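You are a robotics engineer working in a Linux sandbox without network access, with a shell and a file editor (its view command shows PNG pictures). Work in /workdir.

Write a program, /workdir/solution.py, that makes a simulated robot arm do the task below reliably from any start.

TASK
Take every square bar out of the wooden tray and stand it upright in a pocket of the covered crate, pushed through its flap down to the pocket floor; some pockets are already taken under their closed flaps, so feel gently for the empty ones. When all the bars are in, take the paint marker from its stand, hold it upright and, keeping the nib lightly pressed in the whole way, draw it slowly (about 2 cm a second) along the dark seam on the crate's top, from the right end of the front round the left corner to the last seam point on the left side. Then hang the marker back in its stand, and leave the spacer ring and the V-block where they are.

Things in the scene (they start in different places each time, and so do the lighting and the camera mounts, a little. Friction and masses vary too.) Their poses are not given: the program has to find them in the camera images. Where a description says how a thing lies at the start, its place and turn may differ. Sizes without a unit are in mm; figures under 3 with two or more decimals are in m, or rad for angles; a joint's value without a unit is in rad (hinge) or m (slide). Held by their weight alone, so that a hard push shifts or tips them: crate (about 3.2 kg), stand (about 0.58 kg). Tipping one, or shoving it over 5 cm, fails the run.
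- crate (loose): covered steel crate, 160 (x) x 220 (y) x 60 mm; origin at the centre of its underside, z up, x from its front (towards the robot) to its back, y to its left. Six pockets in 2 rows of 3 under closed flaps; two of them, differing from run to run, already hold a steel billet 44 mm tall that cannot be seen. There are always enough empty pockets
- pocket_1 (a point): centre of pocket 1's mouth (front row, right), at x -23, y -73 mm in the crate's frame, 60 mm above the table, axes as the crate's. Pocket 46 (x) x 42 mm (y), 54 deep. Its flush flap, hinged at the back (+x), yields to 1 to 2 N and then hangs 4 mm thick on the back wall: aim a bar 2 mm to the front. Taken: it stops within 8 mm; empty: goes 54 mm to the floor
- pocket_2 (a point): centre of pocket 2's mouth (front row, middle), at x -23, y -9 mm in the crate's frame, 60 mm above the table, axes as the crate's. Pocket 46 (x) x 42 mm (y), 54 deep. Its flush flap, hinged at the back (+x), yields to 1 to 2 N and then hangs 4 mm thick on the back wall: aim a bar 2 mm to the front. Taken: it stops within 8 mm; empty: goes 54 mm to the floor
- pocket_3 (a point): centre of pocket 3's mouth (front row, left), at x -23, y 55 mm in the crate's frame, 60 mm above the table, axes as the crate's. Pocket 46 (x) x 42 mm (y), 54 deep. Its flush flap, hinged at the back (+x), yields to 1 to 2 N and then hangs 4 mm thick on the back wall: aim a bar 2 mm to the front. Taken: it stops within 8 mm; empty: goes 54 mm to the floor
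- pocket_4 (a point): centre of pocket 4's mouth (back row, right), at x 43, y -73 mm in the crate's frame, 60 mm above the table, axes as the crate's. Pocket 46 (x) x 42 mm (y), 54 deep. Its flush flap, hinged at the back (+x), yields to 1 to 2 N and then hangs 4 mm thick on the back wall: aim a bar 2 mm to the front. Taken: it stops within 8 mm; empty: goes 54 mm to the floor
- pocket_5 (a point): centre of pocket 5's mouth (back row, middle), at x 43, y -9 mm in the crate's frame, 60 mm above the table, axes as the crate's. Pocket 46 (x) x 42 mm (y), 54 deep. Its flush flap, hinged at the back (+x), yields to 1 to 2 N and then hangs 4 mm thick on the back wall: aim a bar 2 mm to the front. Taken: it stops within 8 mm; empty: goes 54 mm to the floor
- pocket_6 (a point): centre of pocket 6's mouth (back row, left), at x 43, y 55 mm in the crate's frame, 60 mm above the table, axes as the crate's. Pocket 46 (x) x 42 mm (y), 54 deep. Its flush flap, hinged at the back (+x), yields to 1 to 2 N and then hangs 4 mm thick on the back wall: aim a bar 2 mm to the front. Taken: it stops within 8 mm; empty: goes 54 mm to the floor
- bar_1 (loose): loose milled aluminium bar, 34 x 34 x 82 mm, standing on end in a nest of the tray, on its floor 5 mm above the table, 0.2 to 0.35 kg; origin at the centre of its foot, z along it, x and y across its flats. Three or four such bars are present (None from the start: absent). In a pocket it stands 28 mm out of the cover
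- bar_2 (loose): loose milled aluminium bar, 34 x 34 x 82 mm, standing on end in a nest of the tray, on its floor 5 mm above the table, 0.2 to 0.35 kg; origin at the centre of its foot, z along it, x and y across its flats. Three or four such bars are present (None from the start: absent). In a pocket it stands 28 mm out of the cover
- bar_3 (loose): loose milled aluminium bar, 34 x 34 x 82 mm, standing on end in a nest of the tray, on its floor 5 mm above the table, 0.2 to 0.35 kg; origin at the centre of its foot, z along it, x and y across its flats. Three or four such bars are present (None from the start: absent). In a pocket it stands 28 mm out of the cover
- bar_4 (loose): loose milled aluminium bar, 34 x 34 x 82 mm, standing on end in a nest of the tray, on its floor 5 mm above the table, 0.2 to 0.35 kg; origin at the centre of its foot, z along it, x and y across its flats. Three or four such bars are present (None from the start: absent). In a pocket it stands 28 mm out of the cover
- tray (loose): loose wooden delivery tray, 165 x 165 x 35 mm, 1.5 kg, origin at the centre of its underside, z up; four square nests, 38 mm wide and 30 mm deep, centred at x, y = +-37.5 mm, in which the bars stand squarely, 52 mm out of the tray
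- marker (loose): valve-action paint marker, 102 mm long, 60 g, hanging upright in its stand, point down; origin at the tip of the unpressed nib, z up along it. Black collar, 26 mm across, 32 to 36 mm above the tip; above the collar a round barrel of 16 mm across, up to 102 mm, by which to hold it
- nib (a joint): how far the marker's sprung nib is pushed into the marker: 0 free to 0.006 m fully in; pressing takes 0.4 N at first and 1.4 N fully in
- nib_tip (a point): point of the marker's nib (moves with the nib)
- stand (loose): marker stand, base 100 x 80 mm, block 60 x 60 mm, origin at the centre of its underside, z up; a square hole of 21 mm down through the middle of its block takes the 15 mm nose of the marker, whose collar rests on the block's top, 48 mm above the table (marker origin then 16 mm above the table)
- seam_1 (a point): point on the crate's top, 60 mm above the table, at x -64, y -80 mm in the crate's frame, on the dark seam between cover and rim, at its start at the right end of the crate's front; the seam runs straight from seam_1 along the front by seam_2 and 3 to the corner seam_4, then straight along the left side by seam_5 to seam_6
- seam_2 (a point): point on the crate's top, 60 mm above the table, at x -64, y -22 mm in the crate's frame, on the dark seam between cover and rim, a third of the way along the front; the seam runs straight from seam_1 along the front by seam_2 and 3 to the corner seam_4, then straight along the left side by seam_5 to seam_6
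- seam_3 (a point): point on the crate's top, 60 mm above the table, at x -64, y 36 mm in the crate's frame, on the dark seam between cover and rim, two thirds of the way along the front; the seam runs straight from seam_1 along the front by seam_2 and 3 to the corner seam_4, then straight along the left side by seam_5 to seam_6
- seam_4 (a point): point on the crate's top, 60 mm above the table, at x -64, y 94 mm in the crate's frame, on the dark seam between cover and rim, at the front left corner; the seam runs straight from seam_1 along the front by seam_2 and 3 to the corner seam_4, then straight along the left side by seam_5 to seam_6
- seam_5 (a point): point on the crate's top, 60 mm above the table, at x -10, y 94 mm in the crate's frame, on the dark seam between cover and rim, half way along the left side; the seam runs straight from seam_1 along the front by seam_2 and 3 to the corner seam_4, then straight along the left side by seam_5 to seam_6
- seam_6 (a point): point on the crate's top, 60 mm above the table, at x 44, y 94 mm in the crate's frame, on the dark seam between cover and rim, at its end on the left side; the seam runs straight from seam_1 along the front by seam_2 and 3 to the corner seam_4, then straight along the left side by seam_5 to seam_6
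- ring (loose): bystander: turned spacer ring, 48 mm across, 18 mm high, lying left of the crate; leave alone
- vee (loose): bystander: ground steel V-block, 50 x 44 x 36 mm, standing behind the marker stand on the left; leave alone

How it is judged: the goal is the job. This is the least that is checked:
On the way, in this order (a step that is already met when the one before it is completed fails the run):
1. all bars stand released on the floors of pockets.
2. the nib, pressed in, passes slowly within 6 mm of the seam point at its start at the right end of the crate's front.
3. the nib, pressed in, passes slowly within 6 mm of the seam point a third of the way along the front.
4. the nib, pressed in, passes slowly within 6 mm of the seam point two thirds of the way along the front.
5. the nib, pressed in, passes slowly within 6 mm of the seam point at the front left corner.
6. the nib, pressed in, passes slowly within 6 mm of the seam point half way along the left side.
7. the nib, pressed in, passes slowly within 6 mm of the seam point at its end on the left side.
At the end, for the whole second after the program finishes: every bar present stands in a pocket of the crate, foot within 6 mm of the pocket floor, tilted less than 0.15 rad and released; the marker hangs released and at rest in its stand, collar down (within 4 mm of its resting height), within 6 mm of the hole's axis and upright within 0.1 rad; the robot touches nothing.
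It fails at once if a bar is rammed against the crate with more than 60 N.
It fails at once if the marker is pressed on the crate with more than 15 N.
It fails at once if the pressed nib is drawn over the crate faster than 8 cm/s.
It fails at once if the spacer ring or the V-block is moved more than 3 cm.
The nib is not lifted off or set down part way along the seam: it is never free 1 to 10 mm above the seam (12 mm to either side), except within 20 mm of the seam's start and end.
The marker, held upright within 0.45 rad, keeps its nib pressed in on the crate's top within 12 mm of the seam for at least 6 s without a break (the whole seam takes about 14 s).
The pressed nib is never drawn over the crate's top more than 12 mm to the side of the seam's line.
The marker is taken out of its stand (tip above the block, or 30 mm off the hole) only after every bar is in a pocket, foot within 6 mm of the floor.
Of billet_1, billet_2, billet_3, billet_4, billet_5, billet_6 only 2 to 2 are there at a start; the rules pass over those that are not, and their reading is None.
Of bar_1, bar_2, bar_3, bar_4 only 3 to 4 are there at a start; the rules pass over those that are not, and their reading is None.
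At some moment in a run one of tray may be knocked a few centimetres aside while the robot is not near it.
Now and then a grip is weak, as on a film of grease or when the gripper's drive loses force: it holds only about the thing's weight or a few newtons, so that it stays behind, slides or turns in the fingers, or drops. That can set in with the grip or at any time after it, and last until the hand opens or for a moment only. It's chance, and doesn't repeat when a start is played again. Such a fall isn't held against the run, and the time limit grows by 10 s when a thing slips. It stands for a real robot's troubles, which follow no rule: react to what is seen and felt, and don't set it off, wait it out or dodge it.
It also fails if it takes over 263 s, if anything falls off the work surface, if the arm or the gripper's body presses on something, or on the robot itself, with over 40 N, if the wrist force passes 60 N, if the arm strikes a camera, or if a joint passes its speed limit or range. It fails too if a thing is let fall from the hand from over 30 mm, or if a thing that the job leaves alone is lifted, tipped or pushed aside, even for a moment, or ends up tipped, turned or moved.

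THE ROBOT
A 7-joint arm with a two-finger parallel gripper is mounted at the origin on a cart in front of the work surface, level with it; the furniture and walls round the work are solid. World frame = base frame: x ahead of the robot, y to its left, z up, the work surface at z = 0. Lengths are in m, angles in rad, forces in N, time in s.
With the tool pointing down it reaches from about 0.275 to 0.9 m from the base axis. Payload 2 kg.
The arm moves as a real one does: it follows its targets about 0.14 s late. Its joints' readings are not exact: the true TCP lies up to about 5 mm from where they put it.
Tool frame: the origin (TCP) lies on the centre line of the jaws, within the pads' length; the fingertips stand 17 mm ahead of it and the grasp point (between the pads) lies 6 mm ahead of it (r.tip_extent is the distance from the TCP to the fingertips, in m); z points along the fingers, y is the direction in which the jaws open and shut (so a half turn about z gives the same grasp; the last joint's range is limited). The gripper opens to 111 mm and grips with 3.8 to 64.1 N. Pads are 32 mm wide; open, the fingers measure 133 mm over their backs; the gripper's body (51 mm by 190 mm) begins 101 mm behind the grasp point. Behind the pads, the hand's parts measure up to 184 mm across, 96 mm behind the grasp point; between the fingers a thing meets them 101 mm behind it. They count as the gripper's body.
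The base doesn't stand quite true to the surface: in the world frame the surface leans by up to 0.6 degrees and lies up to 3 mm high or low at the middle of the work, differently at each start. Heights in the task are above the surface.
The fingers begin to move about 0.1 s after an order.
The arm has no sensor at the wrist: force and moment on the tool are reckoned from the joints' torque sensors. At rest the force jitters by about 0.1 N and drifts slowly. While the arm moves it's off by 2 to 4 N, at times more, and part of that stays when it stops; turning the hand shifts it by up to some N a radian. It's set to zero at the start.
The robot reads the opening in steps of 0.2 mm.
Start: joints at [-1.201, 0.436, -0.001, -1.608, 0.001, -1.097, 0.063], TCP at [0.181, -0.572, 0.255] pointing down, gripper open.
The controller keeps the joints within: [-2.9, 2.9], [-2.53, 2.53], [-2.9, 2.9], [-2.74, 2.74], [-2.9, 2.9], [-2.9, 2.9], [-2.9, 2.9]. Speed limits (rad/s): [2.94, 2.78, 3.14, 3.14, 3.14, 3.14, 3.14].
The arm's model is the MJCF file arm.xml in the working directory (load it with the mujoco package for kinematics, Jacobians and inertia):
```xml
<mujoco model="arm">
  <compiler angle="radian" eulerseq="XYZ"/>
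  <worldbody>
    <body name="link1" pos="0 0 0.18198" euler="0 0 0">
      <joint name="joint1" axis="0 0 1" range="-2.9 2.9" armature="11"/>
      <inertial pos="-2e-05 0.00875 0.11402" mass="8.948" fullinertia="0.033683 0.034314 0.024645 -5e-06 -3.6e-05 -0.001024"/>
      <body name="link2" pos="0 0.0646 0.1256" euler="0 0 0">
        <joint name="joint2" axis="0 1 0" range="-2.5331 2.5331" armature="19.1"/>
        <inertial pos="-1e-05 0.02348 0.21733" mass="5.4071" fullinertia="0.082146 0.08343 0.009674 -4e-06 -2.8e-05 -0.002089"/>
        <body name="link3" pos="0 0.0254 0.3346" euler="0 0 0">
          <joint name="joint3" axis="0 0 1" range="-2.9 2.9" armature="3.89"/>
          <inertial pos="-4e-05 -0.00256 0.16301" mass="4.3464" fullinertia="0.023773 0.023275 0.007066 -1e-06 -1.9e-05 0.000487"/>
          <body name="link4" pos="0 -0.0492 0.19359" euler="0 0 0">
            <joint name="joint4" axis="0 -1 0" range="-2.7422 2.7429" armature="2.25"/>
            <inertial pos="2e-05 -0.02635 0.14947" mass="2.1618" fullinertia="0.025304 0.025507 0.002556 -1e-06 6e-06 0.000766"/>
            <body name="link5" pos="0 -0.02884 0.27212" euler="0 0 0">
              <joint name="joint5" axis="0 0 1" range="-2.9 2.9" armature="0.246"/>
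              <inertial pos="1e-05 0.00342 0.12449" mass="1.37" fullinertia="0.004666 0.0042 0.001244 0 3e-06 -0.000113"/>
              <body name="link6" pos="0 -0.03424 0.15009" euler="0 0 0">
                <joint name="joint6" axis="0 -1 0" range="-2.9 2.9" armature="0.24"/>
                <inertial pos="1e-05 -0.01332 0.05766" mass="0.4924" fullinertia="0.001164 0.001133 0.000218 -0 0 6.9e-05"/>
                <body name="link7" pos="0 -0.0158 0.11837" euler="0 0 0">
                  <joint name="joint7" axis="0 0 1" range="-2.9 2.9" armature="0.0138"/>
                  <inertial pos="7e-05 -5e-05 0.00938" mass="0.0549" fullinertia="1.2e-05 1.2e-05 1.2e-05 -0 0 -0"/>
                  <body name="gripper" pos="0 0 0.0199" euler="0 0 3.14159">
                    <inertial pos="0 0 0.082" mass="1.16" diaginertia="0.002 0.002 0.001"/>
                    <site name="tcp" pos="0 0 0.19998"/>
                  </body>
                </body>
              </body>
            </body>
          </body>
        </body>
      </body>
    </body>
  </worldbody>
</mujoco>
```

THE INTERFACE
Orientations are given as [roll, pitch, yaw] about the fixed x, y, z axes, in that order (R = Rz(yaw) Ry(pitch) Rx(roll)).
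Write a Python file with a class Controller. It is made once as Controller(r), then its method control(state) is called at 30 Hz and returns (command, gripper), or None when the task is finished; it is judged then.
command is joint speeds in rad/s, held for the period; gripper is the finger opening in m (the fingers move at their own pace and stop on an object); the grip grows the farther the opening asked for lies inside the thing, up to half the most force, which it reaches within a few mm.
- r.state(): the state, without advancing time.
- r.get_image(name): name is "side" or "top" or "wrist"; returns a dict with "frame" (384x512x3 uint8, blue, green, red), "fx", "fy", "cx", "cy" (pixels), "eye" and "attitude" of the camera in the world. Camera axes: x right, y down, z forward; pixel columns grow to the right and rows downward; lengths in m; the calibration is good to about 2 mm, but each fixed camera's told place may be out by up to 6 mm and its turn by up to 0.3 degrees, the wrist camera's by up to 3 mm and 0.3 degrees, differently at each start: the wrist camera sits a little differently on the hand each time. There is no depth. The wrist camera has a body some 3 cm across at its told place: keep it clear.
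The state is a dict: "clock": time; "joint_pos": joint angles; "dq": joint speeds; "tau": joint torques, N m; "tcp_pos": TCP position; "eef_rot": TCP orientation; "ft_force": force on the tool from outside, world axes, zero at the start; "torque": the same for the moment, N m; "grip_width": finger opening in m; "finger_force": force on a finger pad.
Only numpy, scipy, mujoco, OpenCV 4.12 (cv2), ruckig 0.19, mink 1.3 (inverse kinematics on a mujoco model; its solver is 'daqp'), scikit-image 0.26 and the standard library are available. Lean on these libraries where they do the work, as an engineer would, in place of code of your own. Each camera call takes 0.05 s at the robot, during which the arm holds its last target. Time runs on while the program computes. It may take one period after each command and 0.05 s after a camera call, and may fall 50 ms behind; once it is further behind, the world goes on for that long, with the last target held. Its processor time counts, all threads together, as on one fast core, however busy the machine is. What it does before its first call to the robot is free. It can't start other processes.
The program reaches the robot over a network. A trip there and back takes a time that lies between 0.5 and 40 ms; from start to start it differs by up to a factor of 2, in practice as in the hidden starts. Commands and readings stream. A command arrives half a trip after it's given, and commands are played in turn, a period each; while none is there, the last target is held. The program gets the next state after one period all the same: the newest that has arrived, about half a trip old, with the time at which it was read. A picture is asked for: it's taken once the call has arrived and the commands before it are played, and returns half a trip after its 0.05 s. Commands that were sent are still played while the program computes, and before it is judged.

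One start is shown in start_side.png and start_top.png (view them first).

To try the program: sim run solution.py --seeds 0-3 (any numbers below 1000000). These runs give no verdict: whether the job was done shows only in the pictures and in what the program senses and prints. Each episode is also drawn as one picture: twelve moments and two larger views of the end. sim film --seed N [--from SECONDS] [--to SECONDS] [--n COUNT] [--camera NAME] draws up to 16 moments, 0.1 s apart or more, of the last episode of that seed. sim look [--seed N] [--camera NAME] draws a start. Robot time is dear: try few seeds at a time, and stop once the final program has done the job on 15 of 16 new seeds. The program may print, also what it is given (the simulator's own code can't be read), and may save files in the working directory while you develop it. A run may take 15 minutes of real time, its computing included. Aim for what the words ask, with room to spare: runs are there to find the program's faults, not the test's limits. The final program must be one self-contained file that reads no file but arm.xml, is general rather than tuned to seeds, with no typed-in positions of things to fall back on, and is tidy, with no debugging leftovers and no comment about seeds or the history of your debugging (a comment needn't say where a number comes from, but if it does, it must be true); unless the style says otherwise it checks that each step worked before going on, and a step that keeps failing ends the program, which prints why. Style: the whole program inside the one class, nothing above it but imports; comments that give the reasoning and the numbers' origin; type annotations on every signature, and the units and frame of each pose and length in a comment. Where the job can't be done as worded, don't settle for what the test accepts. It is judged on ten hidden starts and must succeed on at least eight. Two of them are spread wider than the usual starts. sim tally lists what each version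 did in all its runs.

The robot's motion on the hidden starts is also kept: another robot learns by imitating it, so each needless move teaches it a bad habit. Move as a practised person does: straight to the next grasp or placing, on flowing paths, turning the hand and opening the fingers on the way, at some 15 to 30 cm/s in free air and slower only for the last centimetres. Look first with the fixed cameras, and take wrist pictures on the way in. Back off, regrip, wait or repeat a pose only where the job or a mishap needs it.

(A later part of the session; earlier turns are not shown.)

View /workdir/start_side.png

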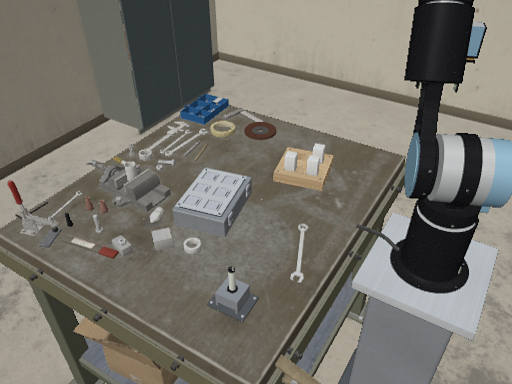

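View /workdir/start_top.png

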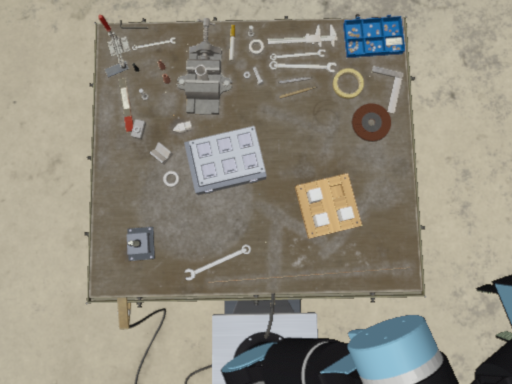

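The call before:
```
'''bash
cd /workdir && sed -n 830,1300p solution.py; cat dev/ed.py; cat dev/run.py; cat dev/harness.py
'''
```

```text
        """
        self.table_colour, self.tray_colour, self.cover_colour = (105, 30), (200, 90), (205, 0)
        white, black = (240, 5), (50, 0)

        flaps = [(1000 * x + 2, 1000 * y) for x, y in self.POCKETS]
        seam = [(1000 * x, 1000 * y, 0) for x, y in self.SEAM]
        self.crate_edges = np.vstack(       # seen: a gap of 43 x 40 round each flap, and its handle
            [self._line(a, b, self.LINE, 4) for a, b in zip(seam, seam[1:])]
            + [self._rectangle(0, 0, 0, 160, 220, self.BRIGHT, 6)]
            + [self._rectangle(x, y, 0, 43, 40, self.LINE, 5) for x, y in flaps]
            + [self._line((x - 15.2, y - 10, 0), (x - 15.2, y + 10, 0), self.LINE, 4) for x, y in flaps])
        self.crate_box = self._box((-86, 80), (-110, 110), (-60, 0))        # seen: latches on the front
        self.crate_look = (0.135, self.table_colour,
                           [(-80, 80, -110, 110, (140, -12)), (-64, 80, -110, 94, self.cover_colour)]
                           + [(x - 22, x + 22, y - 20, y + 20, (175, -5)) for x, y in flaps])

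        self.tray_box = self._box((-83, 83), (-83, 83), (-35, 0))
        # A nest may or may not hold a bar, so its colour is taken between wood and metal.
        self.tray_look = (0.115, self.table_colour, [(-82, 82, -82, 82, self.tray_colour)] + [
            (1000 * x - 20, 1000 * x + 20, 1000 * y - 20, 1000 * y + 20, (200, 60)) for x, y in self.NESTS])

        self.stand_edges = self._rectangle(0, 0, 48, 60, 60, self.BRIGHT, 3)
        self.stand_box = self._box((-30, 30), (-30, 30), (0, 118))          # block and marker
        self.stand_look_height = 0.035      # m, stand frame: between its base and its block's top
        self.stand_look = (0.07, self.table_colour, [
            (-50, 50, -40, 40, (95, -15)), (-30, 30, -30, 30, (140, -15)), (-11, 11, -11, 11, (70, 0))])

        self.finger_edges = np.vstack(      # the open fingers' tips; seen: 30.6 across their ends
            [self._line((-s * 15.3, s * 55.5, -17), (s * 15.3, s * 55.5, -17), self.DARK, 2) for s in (-1, 1)]
            + [self._line((15.3, y, -17), (15.3, y + 9.5, -17), self.DARK, 1) for y in (-65, 55.5)])

        # Postures of a stray thing. Edges and patches are in the face frame, as are `origin`, the
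        # thing's pose, and the points (m) that must be `white` or `black`; `height` (m) is the
        # face's above the support, `tilt` (rad) its slope there, and `tilts` are further leans to try.
        leans, flat = (0.0, -0.4, 0.4, -0.75, 0.75), (0.005, 0.005, 0.001, self.HELD_STILL, self.HELD_STILL, 0.2)
        bar_on_end = SimpleNamespace(
            on_end=True, height=0.082, origin=self._pose(z=-0.082), tilt=0.0, tilts=(0.0,),
            spread=(0.005, 0.005, 0.003, 0.05, 0.05, 0.2), yaws=np.radians(np.arange(0, 90, 10)),
            edges=self._rectangle(0, 0, 0, 34, 34, self.BRIGHT, 2),
            white=self._box((-10, 0, 10), (-10, 0, 10), (0,)), black=(),
            half=0.027, patches=[(-17, 17, -17, 17, white)])
        bar_lying = SimpleNamespace(
            on_end=False, height=0.034, origin=self._pose(-0.041, 0, -0.017, pitch=np.pi / 2),
            tilt=0.0, tilts=leans, spread=flat, yaws=np.radians(np.arange(0, 180, 8)),
            edges=self._rectangle(0, 0, 0, 82, 34, self.BRIGHT, 3),
            white=self._box(range(-33, 34, 6), (-10, -5, 0, 5, 10), (0,)), black=(),
            half=0.051, patches=[(-41, 41, -17, 17, white)])
        # Seen: black nib to 9, taper to 18, black cap from 97, and shading makes the barrel look 14.4
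        # wide. On its collar and cap the marker lies 0.07 rad aslant.
        marker_lying = SimpleNamespace(
            on_end=False, height=0.012, origin=self._pose(-0.051, pitch=np.pi / 2),
            tilt=0.07, tilts=leans, spread=flat, yaws=np.radians(np.arange(0, 360, 8)),
            edges=np.vstack([self._line(a, b, self.BRIGHT, 3) for a, b in (
                ((-13, -7.2, 0), (45, -7.2, 0)), ((45, 7.2, 0), (-13, 7.2, 0)),
                ((-33, -6.8, 0), (-19, -6.8, 0)), ((-19, 6.8, 0), (-33, 6.8, 0)))]
                + [self._line((-17, -8, 10), (-17, 8, 10), self.LINE, 2),
                   self._line((46, -7, 7), (46, 7, 7), self.BRIGHT, 2)]),
            white=self._box((0, 15, 30), (0,), (3,)), black=np.array([(-46, 0, 0), (-17, 0, 10), (49, 0, 7)]) / 1000,
            half=0.06, patches=[(-51, -42, -3, 3, black), (-39, 46, -8, 8, white),
                                (-19, -15, -13, 13, black), (46, 51, -8, 8, black)])

        # Lengths below are in m. `grip` is the TCP's place on the thing's axis, and `held_edges`
        # are measured from there. `side_grips` and `side_lift` (above the axis) give the places on
        # one that lies: the leaning pads' corner is 23 mm under the TCP. `slip` is the least shift
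        # in the fingers that the camera can be trusted on, `sideways` the spread along the pads.
        self.bar = SimpleNamespace(
            name="bar", width=0.034, length=0.082, flips=(0.0, np.pi), postures=(bar_on_end, bar_lying),
            grip=0.077,                     # the fingertips stop 6 mm above the cover
            side_grips=(0.05, 0.035, 0.065), side_lift=0.012, slip=0.004, sideways=0.004,
            box=self._box((-17, 17), (-17, 17), (0, 82)),
            top=self._rectangle(0, 0, 82, 34, 34, self.BRIGHT, 2),
            held_edges=np.vstack([self._rectangle(0, 0, 5, 34, 34, self.BRIGHT, 2),
                                  self._line((17, -17, -77), (17, 17, -77), self.ANY, 2)]
                                 + [self._line((17, y, -77), (17, y, -22), self.ANY, 5) for y in (-17, 17)]))
        self.marker = SimpleNamespace(
            name="marker", width=0.016, length=0.102, flips=(0.0,), postures=(marker_lying,),
            grip=0.075,                     # the pads' whole length lies on the barrel
            side_grips=(0.07, 0.056, 0.086), side_lift=0.010, slip=0.005, sideways=0.001,
            box=np.vstack([self._box((-r, r), (-r, r), (z,)) for r, z in ((3, 0), (13, 34), (8, 102))]),
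            # The collar's two rims and the cap's lower one; the cap's top glints too much to use.
            held_edges=np.vstack([self._arc(32 - 75, 13, 0.9, self.DARK), self._arc(36 - 75, 8, 1.15, self.BRIGHT),
                                  self._arc(96.5 - 75, 8, 1.15, self.DARK)]))

    @staticmethod
    def _line(a: Sequence[float], b: Sequence[float], kind: int, step: float) -> np.ndarray:
        """Edge points from a to b, `step` apart (mm, thing's frame): rows of (point in m, direction, kind)."""
        length = np.linalg.norm(np.subtract(b, a))
        direction = np.subtract(b, a) / length
        along = np.linspace(2.5, length - 2.5, max(2, int(length / step)))      # corners are blurred
        return np.c_[(a + along[:, None] * direction) / 1000, np.tile([*direction, kind], (len(along), 1))]

    def _rectangle(self, x: float, y: float, z: float, a: float, b: float, kind: int, step: float) -> np.ndarray:
        """Edge points anticlockwise round a level a x b rectangle at (x, y, z); mm, thing's frame."""
        corners = [(x + i * a / 2, y + j * b / 2, z) for i, j in ((-1, -1), (1, -1), (1, 1), (-1, 1))]
        return np.vstack([self._line(corners[k - 1], corners[k], kind, step) for k in range(4)])

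    @staticmethod
    def _arc(z: float, radius: float, half_angle: float, kind: int) -> np.ndarray:
        """Edge points on the camera's side of a ring round the z axis; mm and rad, thing's frame."""
        angle = np.linspace(-half_angle, half_angle, 13)
        cos, sin, one = np.cos(angle), np.sin(angle), np.ones(13)
        return np.c_[np.c_[radius * cos, radius * sin, z * one] / 1000, -sin, cos, 0 * one, kind * one]

    @staticmethod
    def _box(x: Sequence[float], y: Sequence[float], z: Sequence[float]) -> np.ndarray:
        """All points (m) with the given coordinates (mm, thing's frame)."""
        return np.array(list(product(x, y, z))) / 1000

    # ------------------------------------------------------------------ image processing

    def _picture(self, name: str = "wrist") -> SimpleNamespace:
        """A view: the picture, the poses of camera and hand, and which pixels the hand leaves clear."""
        shot = self.r.get_image(name)
        frame = shot["frame"].astype(np.float32)
        view = SimpleNamespace(
            frame=frame, camera=self._pose(*shot["eye"], *shot["attitude"]), hand=None,
            focal=np.array([shot["fx"], shot["fy"]]), centre=np.array([shot["cx"], shot["cy"]]),
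            clear=np.ones(frame.shape[:2], np.uint8),
            light=self._light(frame[..., 0]))       # blue parts metal from wood and table best
        if name == "wrist" and self.mount is not None:
            view.hand = view.camera @ np.linalg.inv(self.told_mount)
            view.camera = view.hand @ self.mount
            half = 500 * self.state["grip_width"]       # mm; the outlines below are in mm, hand frame
            for s in (-1, 1):
                self._hide(view.clear, view, view.hand, self._box((-16, 16), (s * half, s * (half + 12)), (-17, 90)))
            # The gripper's body fills the picture from the edge of its rail downward.
            rail = self._project(view, view.hand, np.array([0.021, 0.0, 0.094]))[1]
            view.clear[int(rail) - 3:] = 0
        return view

    @staticmethod
    def _light(channel: np.ndarray) -> np.ndarray:
        """A colour channel, smoothed and with its gamma undone, so that blur does not shift edges."""
        return cv2.GaussianBlur((channel / 255) ** 2.2, (0, 0), 0.6)

    def _warm(self, view: SimpleNamespace) -> SimpleNamespace:
        """The view in a light that favours warm colours: it parts a white bar from the bluish cover."""
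        blue, _, red = cv2.split(view.frame)
        return SimpleNamespace(**{**vars(view), "light": self._light((2.5 * red - 1.5 * blue).clip(0))})

    @staticmethod
    def _project(view: SimpleNamespace, pose: np.ndarray, points: np.ndarray) -> np.ndarray:
        """Pixels of points (m) given in the frame of a pose."""
        relative = np.linalg.inv(view.camera) @ pose
        seen = points @ relative[:3, :3].T + relative[:3, 3]
        return seen[..., :2] / np.maximum(seen[..., 2:], 0.01) * view.focal + view.centre

    def _hide(self, clear: np.ndarray, view: SimpleNamespace, pose: np.ndarray, corners: np.ndarray) -> None:
        """Blank in `clear` a body with corners (m) in the frame of a pose, and 2 pixels round it."""
        hull = cv2.convexHull(np.round(self._project(view, pose, corners)).astype(np.int32))
        cv2.fillConvexPoly(clear, hull, 0)
        cv2.polylines(clear, [hull], True, 0, 5)

    def _plan(self, view: SimpleNamespace, grid: np.ndarray) -> tuple[np.ndarray, np.ndarray]:
        """(grey, red minus blue) at a grid of points (m, world frame), and which of them are seen."""
        pixels = self._project(view, np.eye(4), grid).astype(np.float32)
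        colours = cv2.remap(view.frame, pixels, None, cv2.INTER_LINEAR)
        seen = cv2.remap(view.clear, pixels, None, cv2.INTER_NEAREST) > 0
        return np.dstack([colours.mean(axis=2), colours[..., 2] - colours[..., 0]]), seen

    def _search(self, view: SimpleNamespace, look: tuple, centre: Sequence[float], span: Sequence[float],
                yaws: np.ndarray, cell: float, count: int = 1) -> list[tuple[float, np.ndarray]]:
        """The best (correlation, pose) matches of a look in a level plane.

        The plane is searched in steps of `cell` within `span` (x, y) of `centre`, all m, world frame.
        """
        half, surround, patches = look
        n = round(half / cell)
        size = (2 * n + 1, 2 * n + 1)
        xs, ys = (c + cell * np.arange(-n - round(s / cell), n + round(s / cell) + 1) for c, s in zip(centre, span))
        x, y = np.meshgrid(xs, ys, indexing="ij")
        plan, seen = self._plan(view, np.dstack([x, y, np.full_like(x, centre[2])]))
        u, v = np.mgrid[-n:n + 1, -n:n + 1] * cell * 1000
        drawing = np.full((*size, 2), surround, np.float32)
        for x0, x1, y0, y1, colour in patches:
            drawing[(u >= x0) & (u <= x1) & (v >= y0) & (v <= y1)] = colour
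        # Layers first; the second counts double, as hue depends less on the lighting than grey does.
        plan, drawing = (np.stack([image[..., 0] - image[..., 0].mean(), 2 * (image[..., 1] - image[..., 1].mean())])
                         for image in (plan, drawing))

        # Normalised correlation over the seen cells only, so that a half-hidden thing matches where
        # it is. OpenCV can mask only the template, hence the FFTs.
        shape = [fft.next_fast_len(k, real=True) for k in seen.shape]

        def spectrum(image: np.ndarray) -> np.ndarray:
            return fft.rfft2(image.astype(np.float32), shape)

        def window_sums(correlation: np.ndarray) -> np.ndarray:
            return fft.irfft2(correlation, shape)[..., :len(xs) - 2 * n, :len(ys) - 2 * n]

        colours, mask, window = spectrum(plan * seen), spectrum(seen), spectrum(np.ones(size)).conj()
        cells = np.maximum(window_sums(mask * window), 10)
        mean = window_sums(colours * window) / cells
        variance = window_sums(spectrum((plan ** 2).sum(axis=0) * seen) * window) / cells - (mean ** 2).sum(axis=0)
        trust = (cells / size[0] ** 2) ** 0.25          # a glimpse counts for less than a full view
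        scores, best_yaws = np.full_like(cells, -1), np.zeros_like(cells)
        for yaw in yaws:
            turn = cv2.getRotationMatrix2D((n, n), np.degrees(yaw), 1)
            template = np.stack([cv2.warpAffine(layer, turn, size, borderMode=cv2.BORDER_REPLICATE)
                                 for layer in drawing])
            kernel, squares = spectrum(template).conj(), spectrum((template ** 2).sum(axis=0)).conj()
            offset = window_sums(mask * kernel) / cells
            covariance = window_sums((colours * kernel).sum(axis=0)) / cells - (mean * offset).sum(axis=0)
            spread = window_sums(mask * squares) / cells - (offset ** 2).sum(axis=0)
            # Contrasts under 10 levels are mere texture.
            match = trust * covariance / np.sqrt(np.maximum(variance, 100) * np.maximum(spread, 100))
            best_yaws[match > scores] = yaw
            scores = np.maximum(scores, match)
        matches = []
        for _ in range(count):
            _, score, _, (j, i) = cv2.minMaxLoc(scores)
            matches.append((score, self._pose(xs[i + n], ys[j + n], centre[2], yaw=best_yaws[i, j])))
            cv2.circle(scores, (j, i), n, -1, -1)
        return matches

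    def _upright(self, level: float, height: float) -> tuple:
        """Spreads for fitting a thing that stands upright: sideways and in height, m, its own frame."""
        return level, level, height, self.HELD_STILL, self.HELD_STILL, 0.1

    def _fit(self, view: SimpleNamespace, edges: np.ndarray, guess: np.ndarray, spread: Sequence[float],
             reach: int, hidden: Sequence[tuple] = ()) -> tuple[np.ndarray, float]:
        """Fit a thing's edges to a view: (its pose, the share of its visible edge points that agree).

        `spread` is how far the guessed pose may be out (m and rad, its own frame: x, y, z, roll,
        pitch, yaw), `reach` how many pixels to look round it, `hidden` the (pose, corners) in the way.
        """
        clear = view.clear.copy()
        for pose, corners in hidden:
            self._hide(clear, view, pose, corners)
        points, kind, rows = edges[:, :3], edges[:, 6:], np.arange(len(edges))
        prior, shift = 1 / np.square(spread), np.zeros(6)
        for stage, span in enumerate((reach, 3, 2, 2)):
            # Sample the picture across each edge, every half pixel.
            pose = guess @ self._pose(*shift)
            pixels = self._project(view, pose, points)
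            along = self._project(view, pose, points + 1e-3 * edges[:, 3:6]) - pixels
            normal = np.c_[along[:, 1], -along[:, 0]] / (np.linalg.norm(along, axis=1, keepdims=True) + 1e-9)
            offsets = np.arange(-span - 2, span + 2.1, 0.5)
            taps = (pixels[:, None] + offsets[:, None] * normal[:, None]).astype(np.float32)
            profile = cv2.remap(view.light, taps, None, cv2.INTER_CUBIC)
            visible = cv2.remap(clear, pixels[None].astype(np.float32), None, cv2.INTER_NEAREST)[0] > 0
            step = profile[:, 6:-2] - profile[:, 2:-6]
            valley = (profile[:, 8:] + profile[:, :-8]) / 2 - profile[:, 4:-4]
            response = np.where(kind == self.LINE, valley, np.where(kind == self.ANY, np.abs(step), kind * step))
            # Pixels that each point moves across its edge, per m or rad of each freedom.
            slopes = np.stack([((self._project(view, guess @ self._pose(*(shift + 1e-5 * unit)), points) - pixels)
                                * normal).sum(axis=1) / 1e-5 for unit in np.eye(6)], axis=1)

            if stage == 0:
                # All edges vote on the two least known shifts, so one strong wrong edge cannot win.
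                axes = np.argsort(spread[:3])[1:]
                grid = np.mgrid[-span:span + 1, -span:span + 1].reshape(2, -1)
                grid = grid / (np.abs(slopes[:, axes]).max(axis=0)[:, None] + 1e-9)
                column = np.round(2 * (slopes[:, axes] @ grid + span)).astype(int).clip(0, 4 * span)
                votes = (np.sqrt(response.clip(0)) * visible[:, None])[rows[:, None], column].sum(axis=0)
                shift[axes] = grid[:, votes.argmax()]
                continue

            # Then Gauss-Newton steps to the response's peaks, good to half a pixel, with Cauchy weights.
            peak = response.argmax(axis=1).clip(1, response.shape[1] - 2)
            a, b, c = (response[rows, peak + k] for k in (-1, 0, 1))
            error = offsets[peak + 4] + (0.25 * (a - c) / np.minimum(a - 2 * b + c, -1e-9)).clip(-0.5, 0.5)
            found = visible & (b >= np.maximum(a, c)) & (b > 0.06 * profile.mean(axis=1))
            change = np.zeros(6)
            for scale in (span / 2, span / 4, 0.4, 0.4):
                weight = found / 0.5 ** 2 / (1 + ((error - slopes @ change) / scale) ** 2)
                change = np.linalg.solve(slopes.T @ (slopes * weight[:, None]) + np.diag(prior),
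                                         slopes.T @ (weight * error) - prior * shift)
            shift += change
        agree = found & (np.abs(error - slopes @ change) < 0.7)
        # A few points that happen to be visible prove little.
        return guess @ self._pose(*shift), agree.sum() / max(visible.sum(), 0.2 * len(edges), 35)

    # ------------------------------------------------------------------ motion

    def _planner(self, start: list[float], acceleration: list[float], jerk: list[float]) -> SimpleNamespace:
        """A Ruckig planner at rest at `start` (m and rad, world frame); `left` is its time to go, s."""
        n = len(start)
        goal = ruckig.InputParameter(n)
        goal.current_position = goal.target_position = start
        goal.max_velocity, goal.max_acceleration, goal.max_jerk = [self.FAST] * n, acceleration, jerk
        return SimpleNamespace(otg=ruckig.Ruckig(n, self.DT), goal=goal, out=ruckig.OutputParameter(n), left=0.0)

    def _joint_speeds(self) -> np.ndarray:
        """Advance the path by one period and give the joint speeds (rad/s) that follow it."""
        for planner in (self.across, self.upward):
            try:
                planner.otg.update(planner.goal, planner.out)
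            except ruckig.RuckigError:
                # Ruckig fails to synchronise axes whose way is down to rounding errors.
                planner.goal.synchronization = ruckig.Synchronization.No
                planner.otg.update(planner.goal, planner.out)
            planner.out.pass_to_input(planner.goal)
            planner.left = max(0.0, planner.out.trajectory.duration - planner.out.time)
        self.tool_task.set_target(mink.SE3.from_matrix(self._goal() @ self._pose(roll=np.pi)))
        before = self.arm.q
        for _ in range(2):
            speeds = mink.solve_ik(self.arm, [self.tool_task, self.posture_task], self.DT, "daqp", 1e-6,
                                   limits=self.limits)
            self.arm.integrate_inplace(speeds, self.DT)
        return (self.arm.q - before) / self.DT

    def _hand(self) -> np.ndarray:
        """The hand's pose as the joints read."""
        return self._pose(*self.state["tcp_pos"], *self.state["eef_rot"]) @ self._pose(roll=np.pi)

    def _goal(self) -> np.ndarray:
        """The hand's pose as now commanded; the arm follows about 0.14 s behind."""
        x, y, yaw, pitch = self.across.goal.current_position
        return self._pose(x, y, self._height(), pitch=pitch, yaw=yaw)

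    def _height(self) -> float:
        """The TCP's height as now commanded, m, world frame."""
        return self.upward.goal.current_position[0]

    def _steer(self, hand: np.ndarray, speed: float = FAST) -> None:
        """Head for a hand pose, except for its height, at a speed (m/s)."""
        # The yaw nearest the line from the base keeps the last joint within its range.
        yaw = self._nearest(self._yaw(hand), np.arctan2(hand[1, 3], hand[0, 3]), 2 * np.pi)
        way = np.abs(hand[:2, 3] - self.across.goal.current_position[:2]) + 1e-9
        limit = speed * way.max() / np.linalg.norm(way)             # Ruckig limits each axis apart
        self.across.goal.target_position = [*hand[:2, 3], yaw, self._pitch(hand)]
        self.across.goal.synchronization = ruckig.Synchronization.Phase     # a straight line
        self.across.goal.max_velocity = [limit, limit, 1.1, 0.8]
        self.across.left = np.inf

    def _climb(self, z: float, speed: float = 0.2, end_speed: float = 0.0) -> None:
        """Head for a TCP height (m, world frame) at a speed, to pass it going down at another (m/s)."""
        self.upward.goal.target_position, self.upward.goal.target_velocity = [z], [-end_speed]
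        self.upward.goal.max_velocity = [speed]
        self.upward.left = np.inf

    def _wait(self, seconds: float) -> Steps:
        for _ in range(round(seconds / self.DT)):
            yield

    def _rise_past(self, z: float) -> Steps:
        """Go on until the commanded TCP height is above z (m, world frame)."""
        while self._height() < z and self.upward.left > 0:
            yield

    def _sink(self, z: float, speed: float, end_speed: float = 0.0) -> Steps:
        """Go down to a TCP height (m, world frame) at a speed, arriving with another (m/s)."""
        if end_speed and self._height() < z + 0.002:
            return                          # too low already to slow down in time without rising
        self._climb(z, speed, end_speed)
        while self.upward.left > 0:
            yield

    def _close_in(self, distance: float) -> Steps:
        """Go on until the TCP is within a level distance (m) of its goal, with little turning left."""
        overdue = 0.0
        while (np.linalg.norm(self.state["tcp_pos"][:2] - self.across.goal.target_position[:2]) > distance
               or np.abs(np.subtract(self.across.goal.target_position, self.across.goal.current_position)[2:]).max()
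               > 5 * distance):             # 0.2 m from the TCP, 5 rad/m of turning is as much again
            overdue += self.DT * (self.across.left == 0)
            if overdue > 3:
                raise RuntimeError("the arm does not reach its goal")
            yield

    def _settle(self) -> Steps:
        while self.across.left > 0 or self.upward.left > 0:
            yield

    def _press(self, stages: Sequence[tuple[float, float]], force: float, end_speed: float = 0.0) -> Steps:
        """Go down through stages of (TCP height in m, world frame; speed in m/s), feeling for contact.

        If the vertical force passes `force` (N), ease off and give the TCP's height then, else None.
        """
        next_speeds = [speed for _, speed in stages[1:]] + [end_speed]
        for (z, speed), next_speed in zip(stages, next_speeds):
            self._climb(z, speed, min(speed, next_speed))
            linger = 0 if next_speed else 6         # periods for the arm to catch up at the end
            while self.upward.left > 0 or linger > 0:
                linger -= self.upward.left == 0
                yield
                if self.state["ft_force"][2] > force:
                    self._climb(self.state["tcp_pos"][2], 0.1)
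                    return self.state["tcp_pos"][2]
        return None

    # ------------------------------------------------------------------ geometry

    @staticmethod
    def _pose(x: float = 0.0, y: float = 0.0, z: float = 0.0,
              roll: float = 0.0, pitch: float = 0.0, yaw: float = 0.0) -> np.ndarray:
        """The pose with a place (m) and a turn (rad, about fixed x, y, z) in its parent frame."""
        pose = np.eye(4)
        pose[:3, :3] = Rotation.from_euler("xyz", [roll, pitch, yaw]).as_matrix()
        pose[:3, 3] = x, y, z
        return pose

    @staticmethod
    def _yaw(pose: np.ndarray) -> float:
        """Heading of a pose (rad), taken from its y axis so that it holds at any pitch."""
        return float(np.arctan2(-pose[0, 1], pose[1, 1]))

    @staticmethod
    def _pitch(pose: np.ndarray) -> float:
        """Lean of a pose about its y axis, rad."""
        return float(np.arctan2(-pose[2, 0], pose[2, 2]))

    def _level(self, pose: np.ndarray, yaw: Optional[float] = None) -> np.ndarray:
        """An upright pose at the same place, with the same or a given yaw (rad, world frame)."""
        return self._pose(*pose[:3, 3], yaw=self._yaw(pose) if yaw is None else yaw)

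    @staticmethod
    def _nearest(angle: float, wanted: float, period: float) -> float:
        """The angle plus that whole number of periods which brings it nearest the wanted one, rad."""
        return angle + period * round((wanted - angle) / period)
s=open('/workdir/solution.py').read()
def rep(x,y):
    global s
    assert s.count(x)==1,(s.count(x),x); s=s.replace(x,y)
def between(x,y,new):
    global s
    assert s.count(x)==1,x
    a=s.index(x);b=s.index(y,a);s=s[:a]+new+s[b:]
def save(): open('/workdir/solution.py','w').write(s)
exec(open('/workdir/dev/harness.py').read())
class Controller(Logged): pass
import sys,pickle,time,numpy as np,traceback
sys.path.insert(0,'/workdir')
ns={};exec(compile(open('/workdir/solution.py').read(),'solution.py','exec'),ns);Base=ns['Controller']
np.set_printoptions(precision=1,suppress=True,linewidth=200)
from scipy.spatial.transform import Rotation as Ro
def show(T): return np.r_[T[:3,3]*1e3,Ro.from_matrix(T[:3,:3]).as_euler('xyz',degrees=True)]
class R:
    def __init__(s,r,o): s.r=r;s.o=o;s.tip_extent=r.tip_extent
    def state(s): return s.r.state()
    def get_image(s,n):
        im=s.r.get_image(n);s.o.ims.append(dict(im,name=n,st=s.o.state,held=getattr(s.o,'held',None)));return im
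class Logged(Base):
    def __init__(s,r):
        s.ims=[];s.log=[];s.txt=[];s.fits=[];super().__init__(R(r,s))
    def note(s,t): s.txt.append('%.2f #%d %s'%(s.state['clock'],len(s.ims)-1,t))
    def _fit(s,view,edges,guess,*a,**k):
        o=super()._fit(view,edges,guess,*a,**k)
        nm=[k for k,v in vars(s).items() if v is edges]+[t.name+'.'+k for t in (s.bar,s.marker) for k,v in vars(t).items() if v is edges]
        if not nm and o[1]<.7: return o
        s.note('fit %s %s q=%.2f d=%s hand %s'%(nm,show(o[0]),o[1],show(np.linalg.inv(guess)@o[0]),'' if view.hand is None else show(np.linalg.inv(view.hand)@o[0])))
        s.fits.append((len(s.ims)-1,s._project(view,o[0],edges[:,:3])))
        return o
    def _search(s,view,look,*a,**k):
        o=super()._search(view,look,*a,**k);s.note('search %s %.2f %s'%([k for k,v in vars(s).items() if v is look],o[0][0],show(o[0][1])));return o
    def _press(s,*a,**k):
        o=yield from super()._press(*a,**k);s.note('press %s -> %s'%(np.array(a[0])[:,0]*1e3,o and round(o*1e3,1)));return o
    def control(s,st):
        try: o=super().control(st)
        except Exception: print(traceback.format_exc());o=None
        s.log.append(dict(st,cmd=np.r_[s.across.goal.current_position,s._height()],op=s.opening))
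        if o is None or (np.linalg.norm(st['ft_force'])>35 and not hasattr(s,'fn')):
            if not hasattr(s,'fn'): s.fn='/workdir/data/r_%d.pkl'%(time.time()*1000%1e9)
            pickle.dump((s.log,s.ims,s.txt,s.fits),open(s.fn,'wb'));print(s.fn)
        return o
```

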